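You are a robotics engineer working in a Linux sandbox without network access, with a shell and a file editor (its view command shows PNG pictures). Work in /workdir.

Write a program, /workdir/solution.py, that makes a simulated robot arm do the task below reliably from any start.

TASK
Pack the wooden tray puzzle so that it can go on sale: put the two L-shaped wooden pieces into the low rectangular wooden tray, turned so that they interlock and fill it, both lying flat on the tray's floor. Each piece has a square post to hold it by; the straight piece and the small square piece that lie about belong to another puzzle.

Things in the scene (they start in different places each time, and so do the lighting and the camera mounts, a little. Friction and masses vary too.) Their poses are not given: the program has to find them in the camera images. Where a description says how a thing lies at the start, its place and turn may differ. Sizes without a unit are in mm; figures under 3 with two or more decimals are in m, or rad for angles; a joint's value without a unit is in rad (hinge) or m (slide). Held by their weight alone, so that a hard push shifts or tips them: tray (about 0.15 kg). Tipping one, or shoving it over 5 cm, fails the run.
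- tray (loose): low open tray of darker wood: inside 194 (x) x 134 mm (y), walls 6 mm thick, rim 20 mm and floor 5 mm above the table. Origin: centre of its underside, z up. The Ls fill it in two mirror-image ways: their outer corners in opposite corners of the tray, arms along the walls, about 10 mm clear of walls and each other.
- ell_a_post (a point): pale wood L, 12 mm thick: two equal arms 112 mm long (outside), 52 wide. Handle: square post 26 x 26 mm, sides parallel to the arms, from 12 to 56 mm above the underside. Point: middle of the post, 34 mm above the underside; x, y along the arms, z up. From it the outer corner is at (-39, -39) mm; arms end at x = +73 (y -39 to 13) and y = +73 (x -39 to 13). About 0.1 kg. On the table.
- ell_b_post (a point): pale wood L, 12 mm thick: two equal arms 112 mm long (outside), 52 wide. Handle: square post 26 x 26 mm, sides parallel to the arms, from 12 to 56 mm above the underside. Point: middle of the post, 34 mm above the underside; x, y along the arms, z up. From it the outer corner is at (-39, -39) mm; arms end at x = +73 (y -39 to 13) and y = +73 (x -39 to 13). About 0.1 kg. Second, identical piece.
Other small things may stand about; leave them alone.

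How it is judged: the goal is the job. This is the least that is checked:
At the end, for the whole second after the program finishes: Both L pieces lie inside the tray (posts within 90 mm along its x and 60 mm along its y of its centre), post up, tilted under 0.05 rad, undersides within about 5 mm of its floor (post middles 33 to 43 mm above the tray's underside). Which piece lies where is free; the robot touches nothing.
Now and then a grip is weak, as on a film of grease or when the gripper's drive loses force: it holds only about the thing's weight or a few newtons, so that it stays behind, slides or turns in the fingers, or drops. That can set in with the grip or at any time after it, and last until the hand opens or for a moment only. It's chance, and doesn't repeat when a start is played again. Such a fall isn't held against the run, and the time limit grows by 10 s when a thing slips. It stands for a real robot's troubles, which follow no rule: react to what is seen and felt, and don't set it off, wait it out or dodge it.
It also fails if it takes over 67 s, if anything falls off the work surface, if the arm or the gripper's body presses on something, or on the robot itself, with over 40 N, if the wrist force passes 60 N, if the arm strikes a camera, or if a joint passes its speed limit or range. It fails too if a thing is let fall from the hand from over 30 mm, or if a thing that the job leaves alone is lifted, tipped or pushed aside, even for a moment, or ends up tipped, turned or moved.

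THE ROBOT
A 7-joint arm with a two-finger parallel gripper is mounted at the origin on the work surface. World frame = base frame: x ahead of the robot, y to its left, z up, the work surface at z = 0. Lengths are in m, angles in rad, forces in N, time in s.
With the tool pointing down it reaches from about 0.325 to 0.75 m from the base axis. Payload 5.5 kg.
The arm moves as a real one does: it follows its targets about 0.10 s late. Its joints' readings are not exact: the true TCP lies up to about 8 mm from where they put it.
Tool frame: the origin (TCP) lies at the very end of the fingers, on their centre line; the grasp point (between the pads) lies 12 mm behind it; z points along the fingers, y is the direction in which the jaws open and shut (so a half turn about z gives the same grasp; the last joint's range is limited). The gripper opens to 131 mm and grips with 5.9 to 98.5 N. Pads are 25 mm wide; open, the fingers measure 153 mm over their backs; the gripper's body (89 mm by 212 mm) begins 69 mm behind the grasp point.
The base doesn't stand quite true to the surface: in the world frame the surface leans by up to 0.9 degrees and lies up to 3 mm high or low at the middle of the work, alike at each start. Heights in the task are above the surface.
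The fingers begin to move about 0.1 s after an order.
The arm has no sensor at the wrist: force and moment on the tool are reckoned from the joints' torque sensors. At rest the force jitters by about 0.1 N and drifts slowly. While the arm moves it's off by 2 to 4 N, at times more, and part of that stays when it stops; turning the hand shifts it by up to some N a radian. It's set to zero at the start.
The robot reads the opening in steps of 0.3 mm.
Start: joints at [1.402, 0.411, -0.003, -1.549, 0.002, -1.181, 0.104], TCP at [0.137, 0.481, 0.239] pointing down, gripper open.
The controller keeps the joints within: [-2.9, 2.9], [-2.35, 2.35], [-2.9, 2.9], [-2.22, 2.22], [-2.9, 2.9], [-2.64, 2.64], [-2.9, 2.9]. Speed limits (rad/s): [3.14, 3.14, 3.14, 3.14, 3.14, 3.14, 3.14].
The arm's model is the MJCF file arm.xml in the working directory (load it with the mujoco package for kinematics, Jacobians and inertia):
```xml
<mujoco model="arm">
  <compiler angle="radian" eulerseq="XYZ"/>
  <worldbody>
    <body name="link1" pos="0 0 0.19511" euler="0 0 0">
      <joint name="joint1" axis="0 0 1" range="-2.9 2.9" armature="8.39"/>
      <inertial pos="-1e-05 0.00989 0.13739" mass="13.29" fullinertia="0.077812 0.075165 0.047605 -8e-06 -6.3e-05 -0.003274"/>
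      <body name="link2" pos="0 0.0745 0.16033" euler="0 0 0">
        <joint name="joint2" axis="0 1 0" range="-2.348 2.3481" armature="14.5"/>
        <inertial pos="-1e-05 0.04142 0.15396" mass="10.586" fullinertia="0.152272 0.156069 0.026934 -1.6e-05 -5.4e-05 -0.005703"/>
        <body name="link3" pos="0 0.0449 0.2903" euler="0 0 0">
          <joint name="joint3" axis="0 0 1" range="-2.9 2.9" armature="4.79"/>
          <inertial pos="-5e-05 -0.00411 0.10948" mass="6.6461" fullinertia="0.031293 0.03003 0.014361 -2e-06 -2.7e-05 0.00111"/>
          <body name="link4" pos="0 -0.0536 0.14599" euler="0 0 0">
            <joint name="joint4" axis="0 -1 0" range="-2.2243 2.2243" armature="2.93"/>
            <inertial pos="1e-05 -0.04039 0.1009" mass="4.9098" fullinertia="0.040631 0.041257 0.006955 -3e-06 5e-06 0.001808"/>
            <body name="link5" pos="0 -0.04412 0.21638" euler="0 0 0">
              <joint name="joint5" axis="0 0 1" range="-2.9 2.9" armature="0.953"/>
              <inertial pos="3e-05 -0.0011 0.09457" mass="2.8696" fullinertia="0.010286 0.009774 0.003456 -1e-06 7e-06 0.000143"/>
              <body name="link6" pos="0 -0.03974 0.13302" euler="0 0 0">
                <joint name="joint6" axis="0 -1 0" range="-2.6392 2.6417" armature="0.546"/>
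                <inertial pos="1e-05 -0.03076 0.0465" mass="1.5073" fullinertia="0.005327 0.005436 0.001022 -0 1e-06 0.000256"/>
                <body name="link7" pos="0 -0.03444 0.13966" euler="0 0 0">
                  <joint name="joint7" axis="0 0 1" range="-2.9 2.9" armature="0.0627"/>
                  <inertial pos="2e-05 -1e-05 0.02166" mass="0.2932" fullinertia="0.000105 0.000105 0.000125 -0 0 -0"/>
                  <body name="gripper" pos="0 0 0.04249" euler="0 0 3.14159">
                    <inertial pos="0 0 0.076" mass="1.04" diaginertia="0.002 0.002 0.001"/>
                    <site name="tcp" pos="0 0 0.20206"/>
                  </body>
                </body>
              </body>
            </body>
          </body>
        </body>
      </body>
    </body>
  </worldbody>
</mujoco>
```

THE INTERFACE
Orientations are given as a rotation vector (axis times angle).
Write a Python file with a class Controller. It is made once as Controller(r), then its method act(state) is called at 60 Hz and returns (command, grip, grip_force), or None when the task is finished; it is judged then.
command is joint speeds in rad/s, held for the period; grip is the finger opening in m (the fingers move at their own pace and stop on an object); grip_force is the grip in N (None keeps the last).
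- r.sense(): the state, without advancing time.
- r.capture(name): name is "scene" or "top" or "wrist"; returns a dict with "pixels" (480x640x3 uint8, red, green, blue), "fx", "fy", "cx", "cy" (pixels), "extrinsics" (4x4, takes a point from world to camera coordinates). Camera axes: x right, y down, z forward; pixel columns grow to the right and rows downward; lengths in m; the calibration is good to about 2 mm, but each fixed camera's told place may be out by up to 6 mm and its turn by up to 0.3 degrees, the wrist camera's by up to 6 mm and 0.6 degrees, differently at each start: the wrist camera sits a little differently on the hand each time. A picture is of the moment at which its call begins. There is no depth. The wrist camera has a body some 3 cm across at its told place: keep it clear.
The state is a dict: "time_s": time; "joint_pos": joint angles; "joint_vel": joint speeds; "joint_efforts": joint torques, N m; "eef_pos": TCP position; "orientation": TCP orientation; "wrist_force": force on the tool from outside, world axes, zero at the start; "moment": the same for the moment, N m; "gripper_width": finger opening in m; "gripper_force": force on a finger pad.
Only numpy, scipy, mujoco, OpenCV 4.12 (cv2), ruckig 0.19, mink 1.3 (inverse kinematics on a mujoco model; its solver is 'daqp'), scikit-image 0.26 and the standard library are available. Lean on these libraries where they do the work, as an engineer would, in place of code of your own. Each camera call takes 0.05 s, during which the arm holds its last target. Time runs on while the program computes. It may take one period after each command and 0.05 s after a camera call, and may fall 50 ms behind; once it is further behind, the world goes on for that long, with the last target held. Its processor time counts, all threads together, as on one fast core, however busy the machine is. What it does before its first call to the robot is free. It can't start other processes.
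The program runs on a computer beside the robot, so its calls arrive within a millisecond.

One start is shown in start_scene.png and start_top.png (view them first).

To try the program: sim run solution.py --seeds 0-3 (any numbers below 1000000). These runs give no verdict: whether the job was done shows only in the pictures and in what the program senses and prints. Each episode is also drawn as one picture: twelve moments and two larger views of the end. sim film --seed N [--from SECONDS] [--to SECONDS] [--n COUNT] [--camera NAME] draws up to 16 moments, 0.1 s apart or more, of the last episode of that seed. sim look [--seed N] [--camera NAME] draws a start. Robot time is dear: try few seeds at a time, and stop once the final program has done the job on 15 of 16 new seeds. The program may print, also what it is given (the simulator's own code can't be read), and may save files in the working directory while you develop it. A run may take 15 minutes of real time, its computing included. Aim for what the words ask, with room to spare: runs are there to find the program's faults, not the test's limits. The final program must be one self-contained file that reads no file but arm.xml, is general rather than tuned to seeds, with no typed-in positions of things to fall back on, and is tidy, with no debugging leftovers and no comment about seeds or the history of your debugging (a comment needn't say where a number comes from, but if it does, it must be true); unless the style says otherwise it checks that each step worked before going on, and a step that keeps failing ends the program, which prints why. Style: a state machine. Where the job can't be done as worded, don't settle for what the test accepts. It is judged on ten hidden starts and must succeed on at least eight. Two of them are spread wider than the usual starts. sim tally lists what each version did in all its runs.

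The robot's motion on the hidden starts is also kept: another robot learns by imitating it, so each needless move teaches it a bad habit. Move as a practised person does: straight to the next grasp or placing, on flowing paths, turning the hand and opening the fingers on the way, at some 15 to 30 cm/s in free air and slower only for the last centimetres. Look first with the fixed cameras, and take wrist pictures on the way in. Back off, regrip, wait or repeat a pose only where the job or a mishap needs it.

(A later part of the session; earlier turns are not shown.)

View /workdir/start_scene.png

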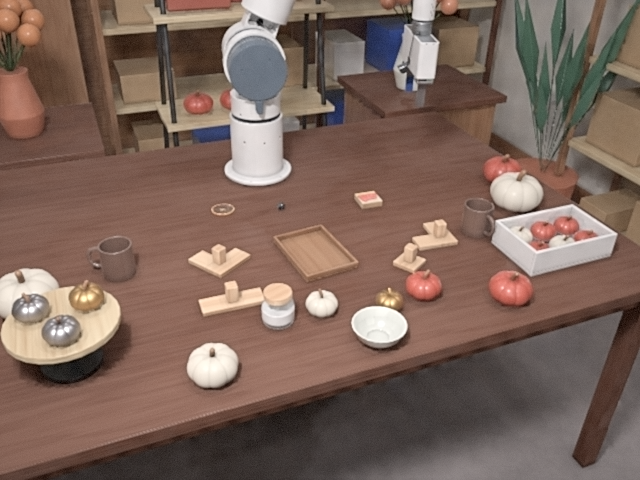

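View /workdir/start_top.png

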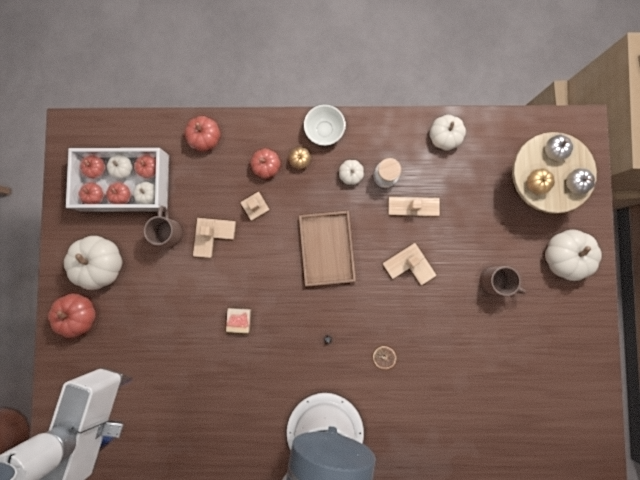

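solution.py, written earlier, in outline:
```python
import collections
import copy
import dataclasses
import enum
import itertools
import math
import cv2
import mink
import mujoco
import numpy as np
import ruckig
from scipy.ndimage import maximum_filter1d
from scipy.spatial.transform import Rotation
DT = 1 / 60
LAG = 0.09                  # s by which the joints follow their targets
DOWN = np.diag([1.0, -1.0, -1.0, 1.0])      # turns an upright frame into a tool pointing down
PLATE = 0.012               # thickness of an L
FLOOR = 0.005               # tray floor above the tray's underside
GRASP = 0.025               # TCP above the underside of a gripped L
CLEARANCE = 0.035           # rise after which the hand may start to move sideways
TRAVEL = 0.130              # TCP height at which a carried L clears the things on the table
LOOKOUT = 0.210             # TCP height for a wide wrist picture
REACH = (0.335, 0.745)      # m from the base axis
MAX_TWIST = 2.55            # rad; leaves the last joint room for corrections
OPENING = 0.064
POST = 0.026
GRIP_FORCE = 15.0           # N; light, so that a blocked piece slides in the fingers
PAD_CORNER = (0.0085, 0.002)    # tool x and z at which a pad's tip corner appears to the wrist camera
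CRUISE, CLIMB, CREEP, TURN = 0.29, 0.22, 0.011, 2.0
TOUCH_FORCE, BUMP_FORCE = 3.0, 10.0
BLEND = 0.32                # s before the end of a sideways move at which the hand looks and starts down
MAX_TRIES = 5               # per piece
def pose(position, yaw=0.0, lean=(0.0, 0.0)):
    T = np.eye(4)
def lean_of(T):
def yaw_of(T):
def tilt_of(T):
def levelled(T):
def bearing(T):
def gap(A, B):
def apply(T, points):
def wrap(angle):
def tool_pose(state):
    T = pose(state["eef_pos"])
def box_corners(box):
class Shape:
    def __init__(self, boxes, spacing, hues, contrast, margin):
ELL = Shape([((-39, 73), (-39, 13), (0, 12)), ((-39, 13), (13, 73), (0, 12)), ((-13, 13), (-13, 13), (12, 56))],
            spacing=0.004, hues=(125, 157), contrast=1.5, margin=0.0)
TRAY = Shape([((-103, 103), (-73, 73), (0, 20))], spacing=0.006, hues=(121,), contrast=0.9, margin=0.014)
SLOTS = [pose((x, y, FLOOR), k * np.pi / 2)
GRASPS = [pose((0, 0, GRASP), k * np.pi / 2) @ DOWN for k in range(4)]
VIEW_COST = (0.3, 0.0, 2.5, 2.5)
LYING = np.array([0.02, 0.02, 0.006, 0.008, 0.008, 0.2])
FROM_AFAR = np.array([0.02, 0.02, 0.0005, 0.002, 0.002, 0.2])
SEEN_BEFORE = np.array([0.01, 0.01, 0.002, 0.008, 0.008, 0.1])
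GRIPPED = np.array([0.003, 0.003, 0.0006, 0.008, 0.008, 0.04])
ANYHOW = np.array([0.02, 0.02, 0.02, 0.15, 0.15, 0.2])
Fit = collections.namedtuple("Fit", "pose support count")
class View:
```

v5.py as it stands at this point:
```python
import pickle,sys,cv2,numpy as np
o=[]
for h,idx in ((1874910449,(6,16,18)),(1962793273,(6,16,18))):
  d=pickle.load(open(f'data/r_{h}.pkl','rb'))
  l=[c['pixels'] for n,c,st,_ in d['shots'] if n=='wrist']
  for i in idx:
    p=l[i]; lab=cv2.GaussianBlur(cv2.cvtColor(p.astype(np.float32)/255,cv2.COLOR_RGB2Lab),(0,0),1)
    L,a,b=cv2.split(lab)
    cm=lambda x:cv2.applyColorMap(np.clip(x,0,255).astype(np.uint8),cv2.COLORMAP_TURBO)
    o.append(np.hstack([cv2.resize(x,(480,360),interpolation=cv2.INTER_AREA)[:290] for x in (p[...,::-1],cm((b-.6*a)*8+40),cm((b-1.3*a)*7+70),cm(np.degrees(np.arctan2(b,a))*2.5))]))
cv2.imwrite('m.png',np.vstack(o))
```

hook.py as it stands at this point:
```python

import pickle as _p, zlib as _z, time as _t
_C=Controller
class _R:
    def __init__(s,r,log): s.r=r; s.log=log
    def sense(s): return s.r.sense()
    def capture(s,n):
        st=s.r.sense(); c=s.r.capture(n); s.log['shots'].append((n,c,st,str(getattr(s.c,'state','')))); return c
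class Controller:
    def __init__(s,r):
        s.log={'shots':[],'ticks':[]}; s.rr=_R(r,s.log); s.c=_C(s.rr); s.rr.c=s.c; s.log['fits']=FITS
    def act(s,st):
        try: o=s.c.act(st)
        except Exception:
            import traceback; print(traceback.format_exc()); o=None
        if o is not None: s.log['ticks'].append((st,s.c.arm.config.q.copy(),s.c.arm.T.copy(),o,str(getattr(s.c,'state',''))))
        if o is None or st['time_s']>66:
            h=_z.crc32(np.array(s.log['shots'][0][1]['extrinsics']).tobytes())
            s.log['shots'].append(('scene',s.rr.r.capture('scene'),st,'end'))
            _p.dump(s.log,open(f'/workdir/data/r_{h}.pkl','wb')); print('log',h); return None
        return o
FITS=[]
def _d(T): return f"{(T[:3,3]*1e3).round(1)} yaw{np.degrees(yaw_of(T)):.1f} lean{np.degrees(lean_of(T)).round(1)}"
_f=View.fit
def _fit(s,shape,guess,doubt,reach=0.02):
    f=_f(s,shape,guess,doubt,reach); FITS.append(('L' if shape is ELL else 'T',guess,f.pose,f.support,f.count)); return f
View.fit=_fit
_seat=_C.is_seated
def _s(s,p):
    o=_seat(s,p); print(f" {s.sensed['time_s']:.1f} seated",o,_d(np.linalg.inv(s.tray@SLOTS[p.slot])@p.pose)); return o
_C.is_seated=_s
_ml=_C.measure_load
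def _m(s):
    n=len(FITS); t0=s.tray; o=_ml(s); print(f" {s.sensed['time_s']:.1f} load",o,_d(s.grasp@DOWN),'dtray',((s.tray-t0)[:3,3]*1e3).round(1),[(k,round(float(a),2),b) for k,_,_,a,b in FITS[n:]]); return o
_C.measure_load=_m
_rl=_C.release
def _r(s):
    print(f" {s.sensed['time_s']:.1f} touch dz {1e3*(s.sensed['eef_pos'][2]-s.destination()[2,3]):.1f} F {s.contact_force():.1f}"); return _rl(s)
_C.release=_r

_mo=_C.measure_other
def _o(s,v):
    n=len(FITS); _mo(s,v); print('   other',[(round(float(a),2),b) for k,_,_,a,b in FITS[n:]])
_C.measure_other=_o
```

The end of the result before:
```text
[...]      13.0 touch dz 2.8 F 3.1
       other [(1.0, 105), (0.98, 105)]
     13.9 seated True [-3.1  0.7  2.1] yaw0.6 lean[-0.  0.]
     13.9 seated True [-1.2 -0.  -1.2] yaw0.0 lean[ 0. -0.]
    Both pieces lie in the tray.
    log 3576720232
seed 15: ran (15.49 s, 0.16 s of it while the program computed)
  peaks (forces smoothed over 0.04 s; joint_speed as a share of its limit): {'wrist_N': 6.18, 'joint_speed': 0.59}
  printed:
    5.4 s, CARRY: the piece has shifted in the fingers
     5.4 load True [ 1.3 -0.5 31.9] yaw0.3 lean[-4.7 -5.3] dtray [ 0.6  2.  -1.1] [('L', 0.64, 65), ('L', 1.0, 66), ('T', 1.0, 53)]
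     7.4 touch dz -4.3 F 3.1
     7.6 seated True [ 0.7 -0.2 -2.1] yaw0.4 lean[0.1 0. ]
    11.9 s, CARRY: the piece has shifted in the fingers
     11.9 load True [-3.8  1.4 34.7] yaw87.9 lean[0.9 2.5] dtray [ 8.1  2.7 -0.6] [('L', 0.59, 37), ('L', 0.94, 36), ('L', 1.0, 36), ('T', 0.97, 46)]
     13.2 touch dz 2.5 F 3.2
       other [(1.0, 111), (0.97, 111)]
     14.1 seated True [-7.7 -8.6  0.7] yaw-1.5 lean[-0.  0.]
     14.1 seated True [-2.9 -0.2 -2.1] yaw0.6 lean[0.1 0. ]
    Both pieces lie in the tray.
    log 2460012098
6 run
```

```bash
cd /workdir; cat > v8.py <<'E'
from solution import *
import pickle,sys
o=[]
for a in sys.argv[1:]:
    h,t0,t1=a.split(':')
    D=pickle.load(open(f'data/r_{h}.pkl','rb'))
    for n,c,st,state in D['shots']:
        if n!='wrist' or not float(t0)<=st['time_s']<=float(t1): continue
        v=View(c); im=c['pixels'][...,::-1].copy()
        cv2.putText(im,f"{h[:4]} {state[6:]} {st['time_s']:.1f} w{st['gripper_width']*1e3:.1f}",(5,20),0,.6,(255,255,255))
        o+=[im[:390]]+[cv2.applyColorMap(np.clip((x-np.median(x))*12+60,0,255).astype(np.uint8),cv2.COLORMAP_TURBO)[:390] for x in v.colours(ELL)[1:]]
o=[cv2.resize(x,None,fx=.75,fy=.75,interpolation=cv2.INTER_AREA) for x in o]
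while len(o)%4:o.append(o[0]*0)
cv2.imwrite('m.png',np.vstack([np.hstack(o[i:i+4]) for i in range(0,len(o),4)]))
E
python v8.py 3686792858:12:21 4028576909:5:7.5 4028576909:11:16 2460012098:5:6 2460012098:11:15
python - <<'E'
import pickle,numpy as np,sys
sys.path.insert(0,'/workdir')
from solution import *
for h in (3686792858,4028576909,2460012098):
  D=pickle.load(open(f'/workdir/data/r_{h}.pkl','rb'))
  print(h,[(round(st['time_s'],1),round(st['gripper_width']*1e3,1),round(st['gripper_force'],1)) for st,q,T,o,s in D['ticks'][::15] if s[6:] in('CARRY','LOWER')])
D=pickle.load(open(f'/workdir/data/r_3686792858.pkl','rb'))
for k,g,T,s,n in D['fits'][13:55]: print(k,(g[:3,3]*1e3).round(),round(np.degrees(yaw_of(g))),'->',(T[:3,3]*1e3).round(),round(np.degrees(yaw_of(T))),np.degrees(lean_of(T)).round(),round(s,2),n)
E
```

View /workdir/m.png

```text
3686792858 [(3.3, 25.9, 15.0), (3.6, 25.9, 2.9), (5.4, 25.9, 14.9), (5.7, 25.9, 14.9), (5.9, 25.9, 14.9), (6.2, 25.9, 14.9), (6.4, 25.9, 14.9), (6.7, 25.9, 14.9), (7.0, 25.9, 14.9), (7.2, 25.9, 14.9), (7.5, 25.9, 14.9), (7.7, 25.9, 14.9), (8.0, 25.9, 14.9), (11.6, 25.9, 14.9), (11.8, 25.9, 14.9), (12.1, 25.9, 14.9), (12.3, 25.9, 14.9), (12.6, 25.9, 14.9), (12.9, 25.9, 14.9), (13.1, 25.9, 14.9), (13.4, 25.9, 14.9), (13.6, 25.9, 14.9), (13.9, 25.9, 15.0)]
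4028576909 [(4.1, 25.9, 14.9), (4.3, 25.9, 14.9), (4.6, 25.9, 14.9), (4.8, 25.9, 14.9), (5.1, 25.9, 14.9), (5.4, 25.9, 14.9), (5.6, 25.9, 14.9), (5.9, 25.9, 14.9), (6.1, 25.9, 14.9), (6.4, 25.9, 14.9), (6.6, 25.9, 14.9), (6.9, 25.9, 14.9), (10.0, 26.2, 14.9), (10.2, 26.2, 14.9), (10.5, 26.2, 14.9), (10.7, 26.2, 14.9), (11.0, 26.2, 14.9), (11.2, 26.2, 14.9), (11.5, 26.2, 14.9), (11.7, 26.2, 14.9), (12.0, 26.2, 14.9), (12.3, 26.2, 14.9), (12.5, 26.2, 14.9), (12.8, 26.2, 15.1), (13.0, 27.4, 14.2), (13.3, 27.4, 14.2), (13.6, 27.4, 14.2), (13.8, 27.4, 14.2), (14.1, 27.4, 14.2), (14.3, 27.4, 14.2), (14.6, 27.4, 14.2), (14.8, 26.8, 14.3)]
2460012098 [(3.3, 26.8, 14.8), (3.6, 26.8, 14.4), (3.8, 26.8, 14.4), (4.1, 26.8, 14.4), (4.3, 26.8, 14.4), (4.6, 26.8, 14.4), (4.8, 26.8, 14.4), (5.1, 26.8, 14.4), (5.3, 26.8, 14.4), (5.6, 26.8, 14.4), (5.9, 26.8, 14.4), (6.1, 26.8, 14.4), (6.4, 26.8, 14.4), (6.6, 26.8, 14.4), (6.9, 26.8, 14.4), (7.1, 26.8, 14.4), (7.4, 26.8, 14.4), (10.5, 27.9, 14.8), (10.7, 27.9, 14.3), (11.0, 27.9, 14.3), (11.2, 27.9, 14.2), (11.5, 27.9, 14.2), (11.7, 27.9, 14.2), (12.0, 27.9, 14.2), (12.3, 27.9, 14.2), (12.5, 27.9, 14.2), (12.8, 27.9, 14.2), (13.0, 26.8, 14.6)]
L [504. 291.   0.] -100 -> [497. 293.  -1.] -101 [3. 3.] 1.0 110
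L [497. 293.  -1.] -101 -> [497. 293.  -2.] -101 [ 0. -0.] 0.97 113
L [495. 291.   3.] -101 -> [497. 292.  -1.] -101 [ 1. -1.] 1.0 99
L [497. 292.  -1.] -101 -> [497. 292.  -1.] -101 [ 0. -0.] 1.0 99
T [625.  32.  -2.] 167 -> [625.  33.  -2.] 167 [-0. -0.] 1.0 14
T [495.  42.  -2.] -170 -> [497.  43.  -2.] -170 [-0.  0.] 0.12 36
L [ 529. -200.   -2.] 118 -> [ 529. -200.   -2.] 118 [0. 0.] 0.0 0
L [497. 292.  -1.] -101 -> [497. 292.  -1.] -101 [ 0. -1.] 1.0 101
L [497. 292.  -1.] -101 -> [497. 292.  -1.] -101 [ 0. -0.] 1.0 100
L [572. 111. 107.] -103 -> [572. 112. 106.] -103 [ 0. -0.] 1.0 65
T [625.  32.  -2.] 167 -> [628.  35.  -2.] 167 [ 0. -0.] 1.0 37
L [586.  62.   5.] -103 -> [586.  63.   4.] -104 [ 0. -0.] 1.0 65
L [586.  63.   4.] -104 -> [587.  63.   3.] -104 [ 0. -0.] 0.97 65
T [628.  35.  -2.] 167 -> [628.  34.  -2.] 167 [-0. -0.] 1.0 38
L [ 529. -200.   -2.] 118 -> [ 537. -201.    0.] 118 [-0.  0.] 1.0 59
L [ 537. -201.    0.] 118 -> [ 537. -201.    1.] 118 [-0.  0.] 1.0 59
L [648. -47. 105.] 85 -> [648. -47. 105.] 85 [-0.  0.] 0.83 65
L [648. -47. 105.] 85 -> [651. -46. 117.] 85 [ 4. -9.] 0.66 65
L [647. -53. 106.] 85 -> [648. -47. 103.] 85 [-7. -2.] 1.0 65
T [628.  34.  -2.] 167 -> [630.  33.  -2.] 167 [0. 0.] 1.0 58
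L [676.   3.  11.] 77 -> [685.  10.  33.] 77 [-0.  1.] 0.59 93
L [681.   3.  11.] 80 -> [685.  10.  33.] 77 [-0.  1.] 0.59 93
L [631. -12.  11.] -110 -> [636. -17.   4.] -103 [2. 1.] 0.84 67
L [706.  48.  11.] -80 -> [708.  39.  16.] -84 [0. 4.] 0.12 93
L [806. -92.  11.] 10 -> [805. -95.  12.] 10 [0. 0.] 0.46 39
L [636. -17.   4.] -103 -> [636. -17.   4.] -102 [0. 0.] 0.88 65
T [630.  33.  -2.] 167 -> [629.  33.  -1.] 167 [0. 0.] 1.0 73
L [588.  62.   4.] -103 -> [587.  62.   4.] -103 [-1. -3.] 1.0 107
L [587.  62.   4.] -103 -> [588.  62.   4.] -103 [ 0. -0.] 0.98 107
L [636. -17.   4.] -102 -> [644. -19.  33.] -103 [ 1. -1.] 0.38 93
L [791. -62.   4.] -90 -> [796. -60.   1.] -90 [0. 0.] 0.13 74
L [671.  -7.   4.] 60 -> [683.  -1.  36.] 76 [-2. -5.] 0.9 65
L [683.  -1.  36.] 76 -> [672.  -0.  54.] 76 [-2. -3.] 0.6 66
L [678.  14.  36.] 80 -> [677.  17.  49.] 76 [-1. -1.] 0.69 70
L [778. -81.  36.] -10 -> [778. -91.  37.] -10 [0. 0.] 0.26 30
L [768. -31.  36.] -20 -> [785. -36.  43.] -18 [-0.  1.] 0.14 58
L [728. -71.  36.] -70 -> [735. -72.  34.] -71 [1. 2.] 0.35 39
L [677.  17.  49.] 76 -> [676.  17.  49.] 76 [-0. -0.] 0.69 70
T [629.  33.  -1.] 167 -> [620.  35.  -1.] 166 [ 0. -0.] 1.0 41
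L [579.  64.   4.] -104 -> [563.  70.   6.] -105 [2. 2.] 0.87 95
L [563.  70.   6.] -105 -> [562.  70.   4.] -105 [ 0. -0.] 0.88 101
L [676.  17.  49.] 76 -> [677.  17.  49.] 76 [-1. -1.] 0.59 87
```

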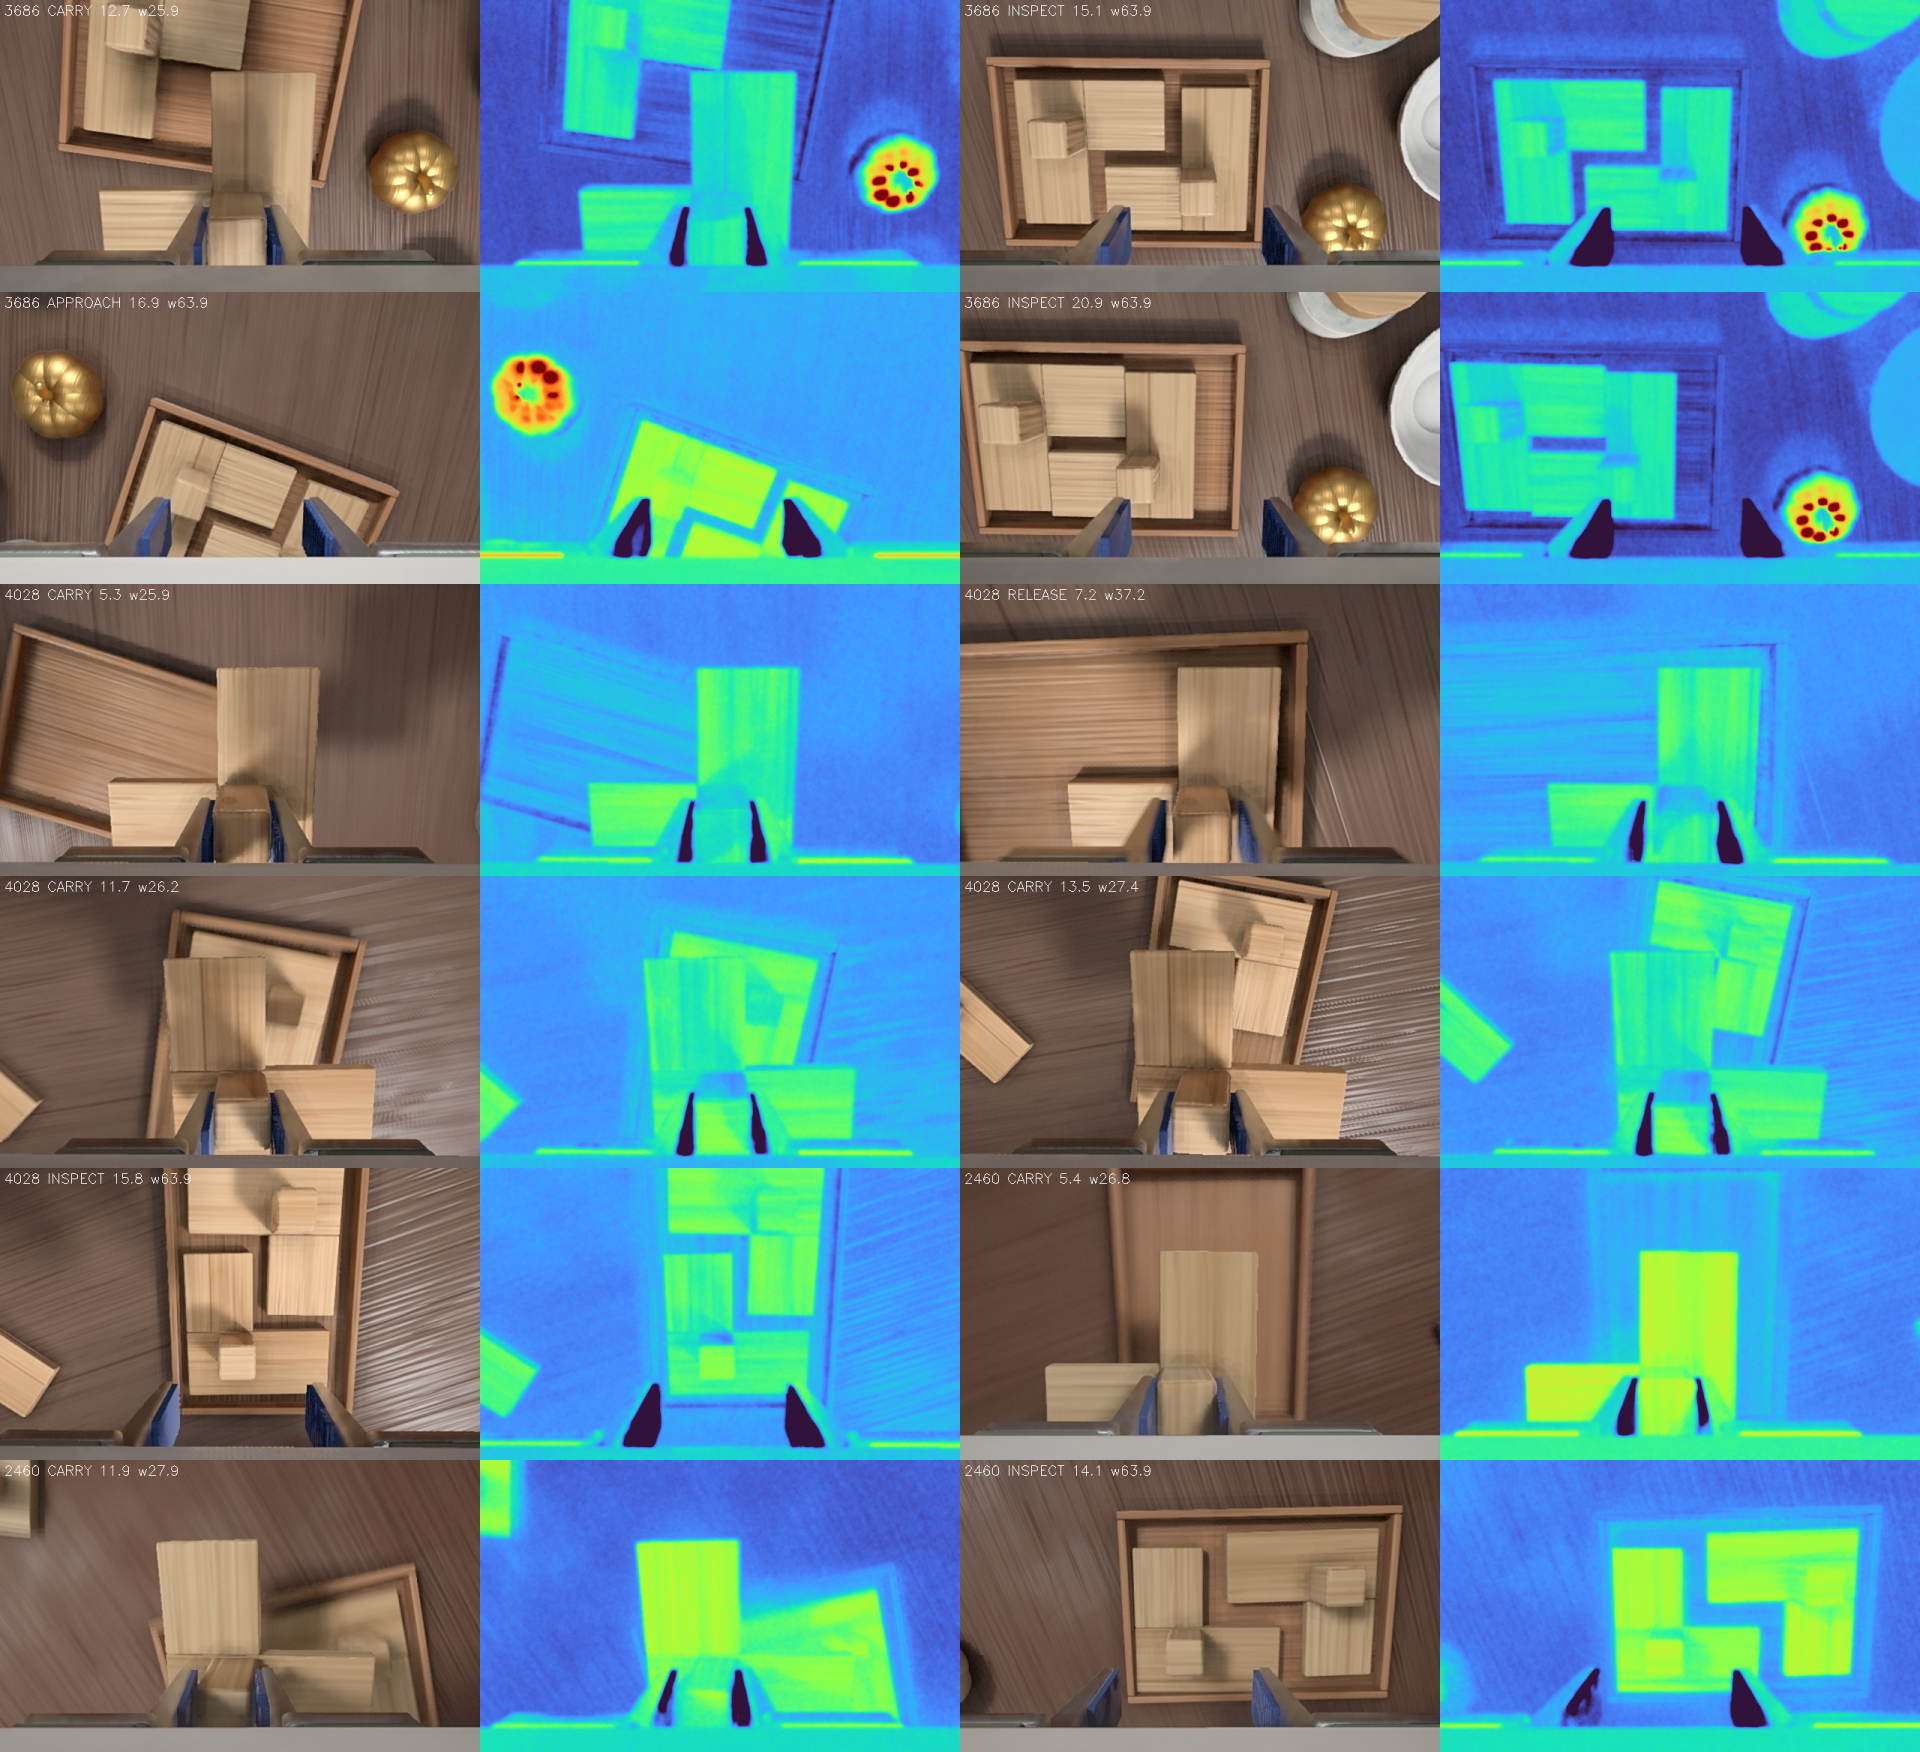

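```bash
cd /workdir; cat > v9.py <<'E'
from solution import *
import pickle,glob
o=[]
for f in sorted(glob.glob('data/r_*')):
    D=pickle.load(open(f,'rb')); n,c,st,_=[s for s in D['shots'] if s[0]=='wrist'][0]
    v=View(c); sh=v.camera_shift(tool_pose(st),.131); print(f,(sh*1e3).round(1))
    im=c['pixels'][...,::-1].copy()
    cv2.drawContours(im,cv2.findContours((v.b<-4).astype(np.uint8),cv2.RETR_LIST,cv2.CHAIN_APPROX_NONE)[0],-1,(0,255,0),1)
    x=np.hstack([im[250:390,30:170],im[250:390,460:600]]); cv2.putText(x,f[7:11],(100,15),0,.5,(255,255,255)); o.append(x)
while len(o)%6:o.append(o[0]*0)
A=np.vstack([np.hstack(o[i:i+6]) for i in range(0,len(o),6)])
o=[]
for h,i in((4028576909,3),(4028576909,4),(4028576909,6),(859146807,3)):
    D=pickle.load(open(f'data/r_{h}.pkl','rb')); v=View(D['shots'][i][1]); x=v.colours(TRAY)[0]
    o.append(cv2.resize(cv2.applyColorMap(np.clip((x-np.median(x))*15+80,0,255).astype(np.uint8),cv2.COLORMAP_TURBO),(420,315)))
cv2.imwrite('m.png',np.vstack([A,np.hstack(o)]))
E
python v9.py
```

View /workdir/m.png

```text
data/r_1435637043.pkl [-2.7  0.6 -0.5]
data/r_1564020774.pkl [ 1.1  0.5 -3.1]
data/r_1596828400.pkl [ 1.6 -1.3 -1. ]
data/r_1874910449.pkl [-4.6  1.7 -0.5]
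data/r_1962793273.pkl [-0.1 -1.  -1.6]
data/r_1983690514.pkl [-4.5  1.4  4.5]
data/r_2414309849.pkl [-1.6 -0.4 -0.5]
data/r_2433493338.pkl [-0.7 -3.1  5.7]
data/r_2460012098.pkl [-5.5 -0.4 -3.1]
data/r_3137741731.pkl [-4.6  1.7 -0.5]
data/r_3309207010.pkl [1.  2.6 2.8]
data/r_3576720232.pkl [1.4 1.8 0.6]
data/r_3686792858.pkl [-0.9 -1.8 -2.6]
data/r_4028576909.pkl [1.6 2.8 3.4]
data/r_4115360414.pkl [0.6 2.3 0.6]
data/r_482450639.pkl [ 0.8 -6.2  2.3]
data/r_859146807.pkl [ 3.  -0.8 -2.1]
data/r_895132442.pkl [-0.1 -1.  -1.5]
```

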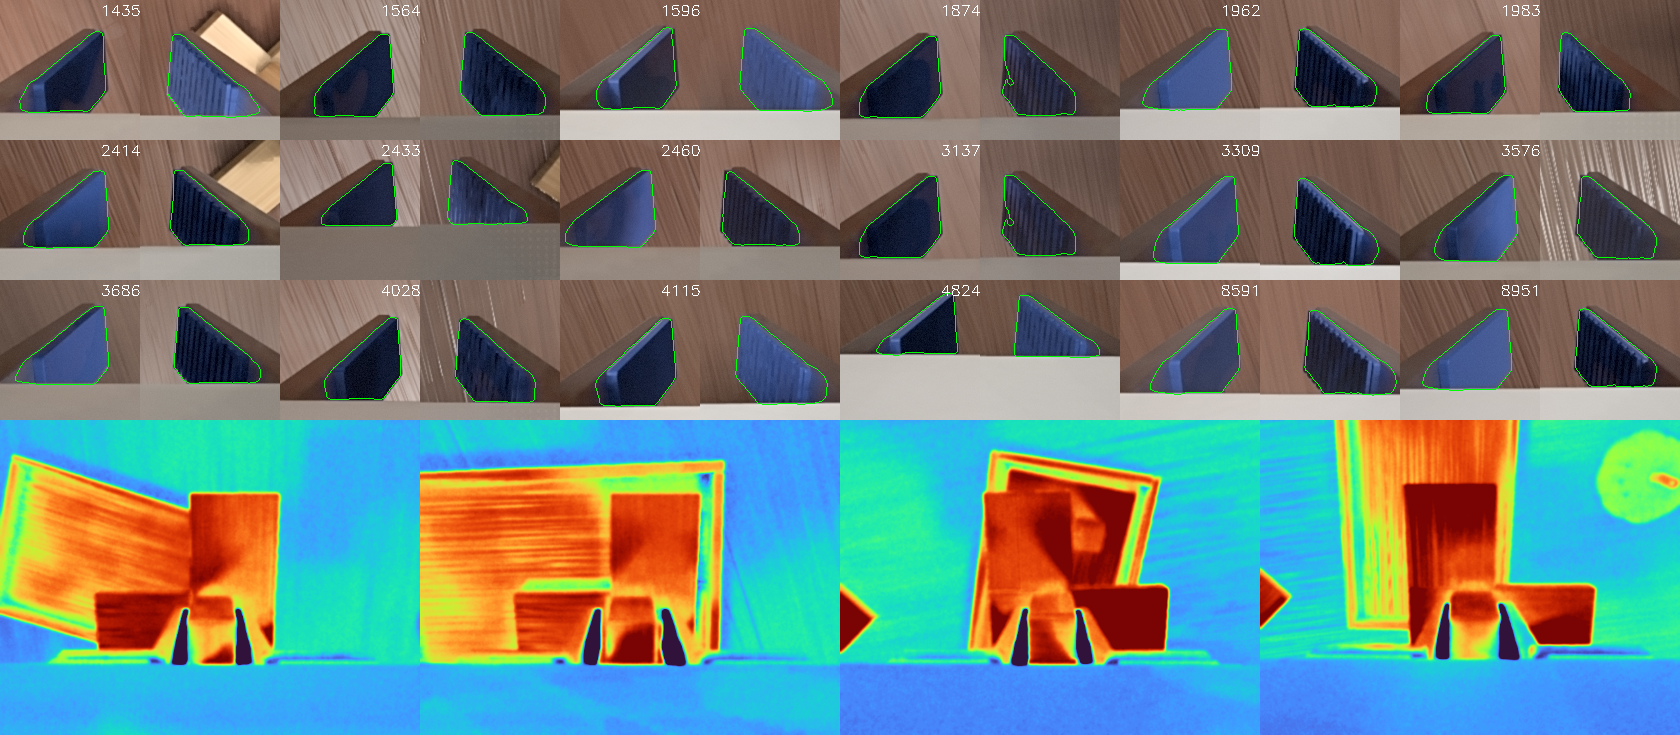

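```bash
cd /workdir; cat > t6.py <<'E'
from solution import *
import pickle,glob
ELL.hues=np.radians([150])
for f in sorted(glob.glob('data/r_*')):
    D=pickle.load(open(f,'rb')); sh=D['shots']
    if sh[0][0]!='wrist': continue
    shift=View(sh[0][1]).camera_shift(tool_pose(sh[0][2]),.131)
    ELL.hues=np.radians([130]);Ls=find_on_table(View(sh[1][1]),ELL,2);ELL.hues=np.radians([150]); out=''
    for n,c,st,state in [s for s in sh if 'APPROACH' in s[3]][:2]:
        v=View(c,shift); tool=tool_pose(st); v.cover_gripper(tool,st['gripper_width'])
        L=min(Ls,key=lambda T:gap(T,tool)); F=v.fit(ELL,L,LYING)
        w=st['joint_vel'][0]-st['joint_vel'][6]
        out+=f" | w {w:5.2f} dyaw {np.degrees(wrap(yaw_of(F.pose)-yaw_of(L))):5.1f} z {F.pose[2,3]*1e3:5.1f} s{F.support:.2f} at {L[:2,3].round(2)}"
    zs=[round(b[0]['eef_pos'][2]*1e3-30,1) for a,b in zip(D['ticks'],D['ticks'][1:]) if 'LOWER' in a[4] and 'RELEASE' in b[4]]
    print(f[7:11],out,np.array(zs))
E
python t6.py
```

```text
1435  | w -0.70 dyaw  -0.9 z  -2.2 s0.99 at [0.34 0.31] | w  0.67 dyaw  -0.1 z  -0.7 s0.98 at [0.53 0.29] [-2.9 -4.6]
1564  | w -0.15 dyaw   0.4 z   0.5 s1.00 at [ 0.49 -0.21] | w -2.03 dyaw   0.3 z  -1.3 s1.00 at [ 0.63 -0.26] [ 0.8 -2.5]
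1596  | w -0.59 dyaw  -0.3 z  -2.9 s1.00 at [ 0.46 -0.22] | w -0.42 dyaw  -0.4 z  -1.0 s0.97 at [ 0.59 -0.35] [-3.1  0.2]
1983  | w -1.27 dyaw   0.4 z  -1.4 s1.00 at [0.62 0.35] | w  2.05 dyaw   0.0 z  -1.7 s1.00 at [0.4  0.18] [-1.5 -0.3]
2414  | w  0.79 dyaw   0.5 z  -2.0 s1.00 at [0.37 0.38] | w -1.45 dyaw  -0.4 z  -0.0 s1.00 at [0.63 0.19] [-1.9  0.8]
2433  | w -0.54 dyaw   0.1 z  -3.4 s1.00 at [0.38 0.33] | w -0.58 dyaw   0.3 z  -1.1 s1.00 at [ 0.66 -0.19] [-3.3 -0.6]
2460  | w -1.10 dyaw  -0.6 z   1.8 s0.74 at [0.53 0.37] | w -2.25 dyaw  -2.5 z   2.9 s0.79 at [ 0.39 -0.29] [4.2 9. ]
3137  | w -0.68 dyaw  -0.0 z  -4.0 s1.00 at [0.54 0.31] | w  2.06 dyaw   0.4 z  -1.5 s1.00 at [0.67 0.21] [-3.7 -3.5]
3309  | w -0.60 dyaw  -0.8 z  -1.1 s1.00 at [0.54 0.26] | w  0.19 dyaw   0.2 z  -0.8 s0.96 at [ 0.58 -0.33] [-6.5 -2.7]
3576  | w -0.15 dyaw  -1.1 z  -2.3 s0.99 at [0.55 0.37] | w -2.04 dyaw   0.2 z  -3.1 s0.96 at [ 0.46 -0.23] [-2.   1.4]
3686  | w -0.90 dyaw  -0.4 z  -1.8 s0.97 at [0.5  0.29] | w  0.00 dyaw  -0.7 z  -1.4 s1.00 at [0.5  0.29] [-0.   7.8]
4028  | w  0.42 dyaw  -0.8 z   1.1 s1.00 at [0.63 0.16] | w -0.56 dyaw  -0.7 z  -0.0 s0.89 at [ 0.54 -0.2 ] [-1.5  3.2]
4115  | w -0.16 dyaw   0.4 z  -1.9 s1.00 at [0.6  0.22] | w  0.69 dyaw   0.7 z  -0.8 s1.00 at [ 0.51 -0.37] [-3.6 -0.8]
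4824  | w -0.28 dyaw   0.0 z  -1.7 s1.00 at [ 0.39 -0.18] | w -0.18 dyaw   0.2 z  -2.1 s0.99 at [ 0.56 -0.3 ] [-0.9 -1.5]
8591  | w -0.39 dyaw   0.0 z  -2.0 s1.00 at [ 0.38 -0.2 ] | w  1.01 dyaw  -0.5 z  -0.4 s1.00 at [ 0.61 -0.18] [0.  1.3]
8951  | w -1.01 dyaw  -1.0 z  -1.8 s1.00 at [0.56 0.33] | w -0.11 dyaw  -0.2 z  -1.4 s1.00 at [0.52 0.17] [-4.  -3.3]
```

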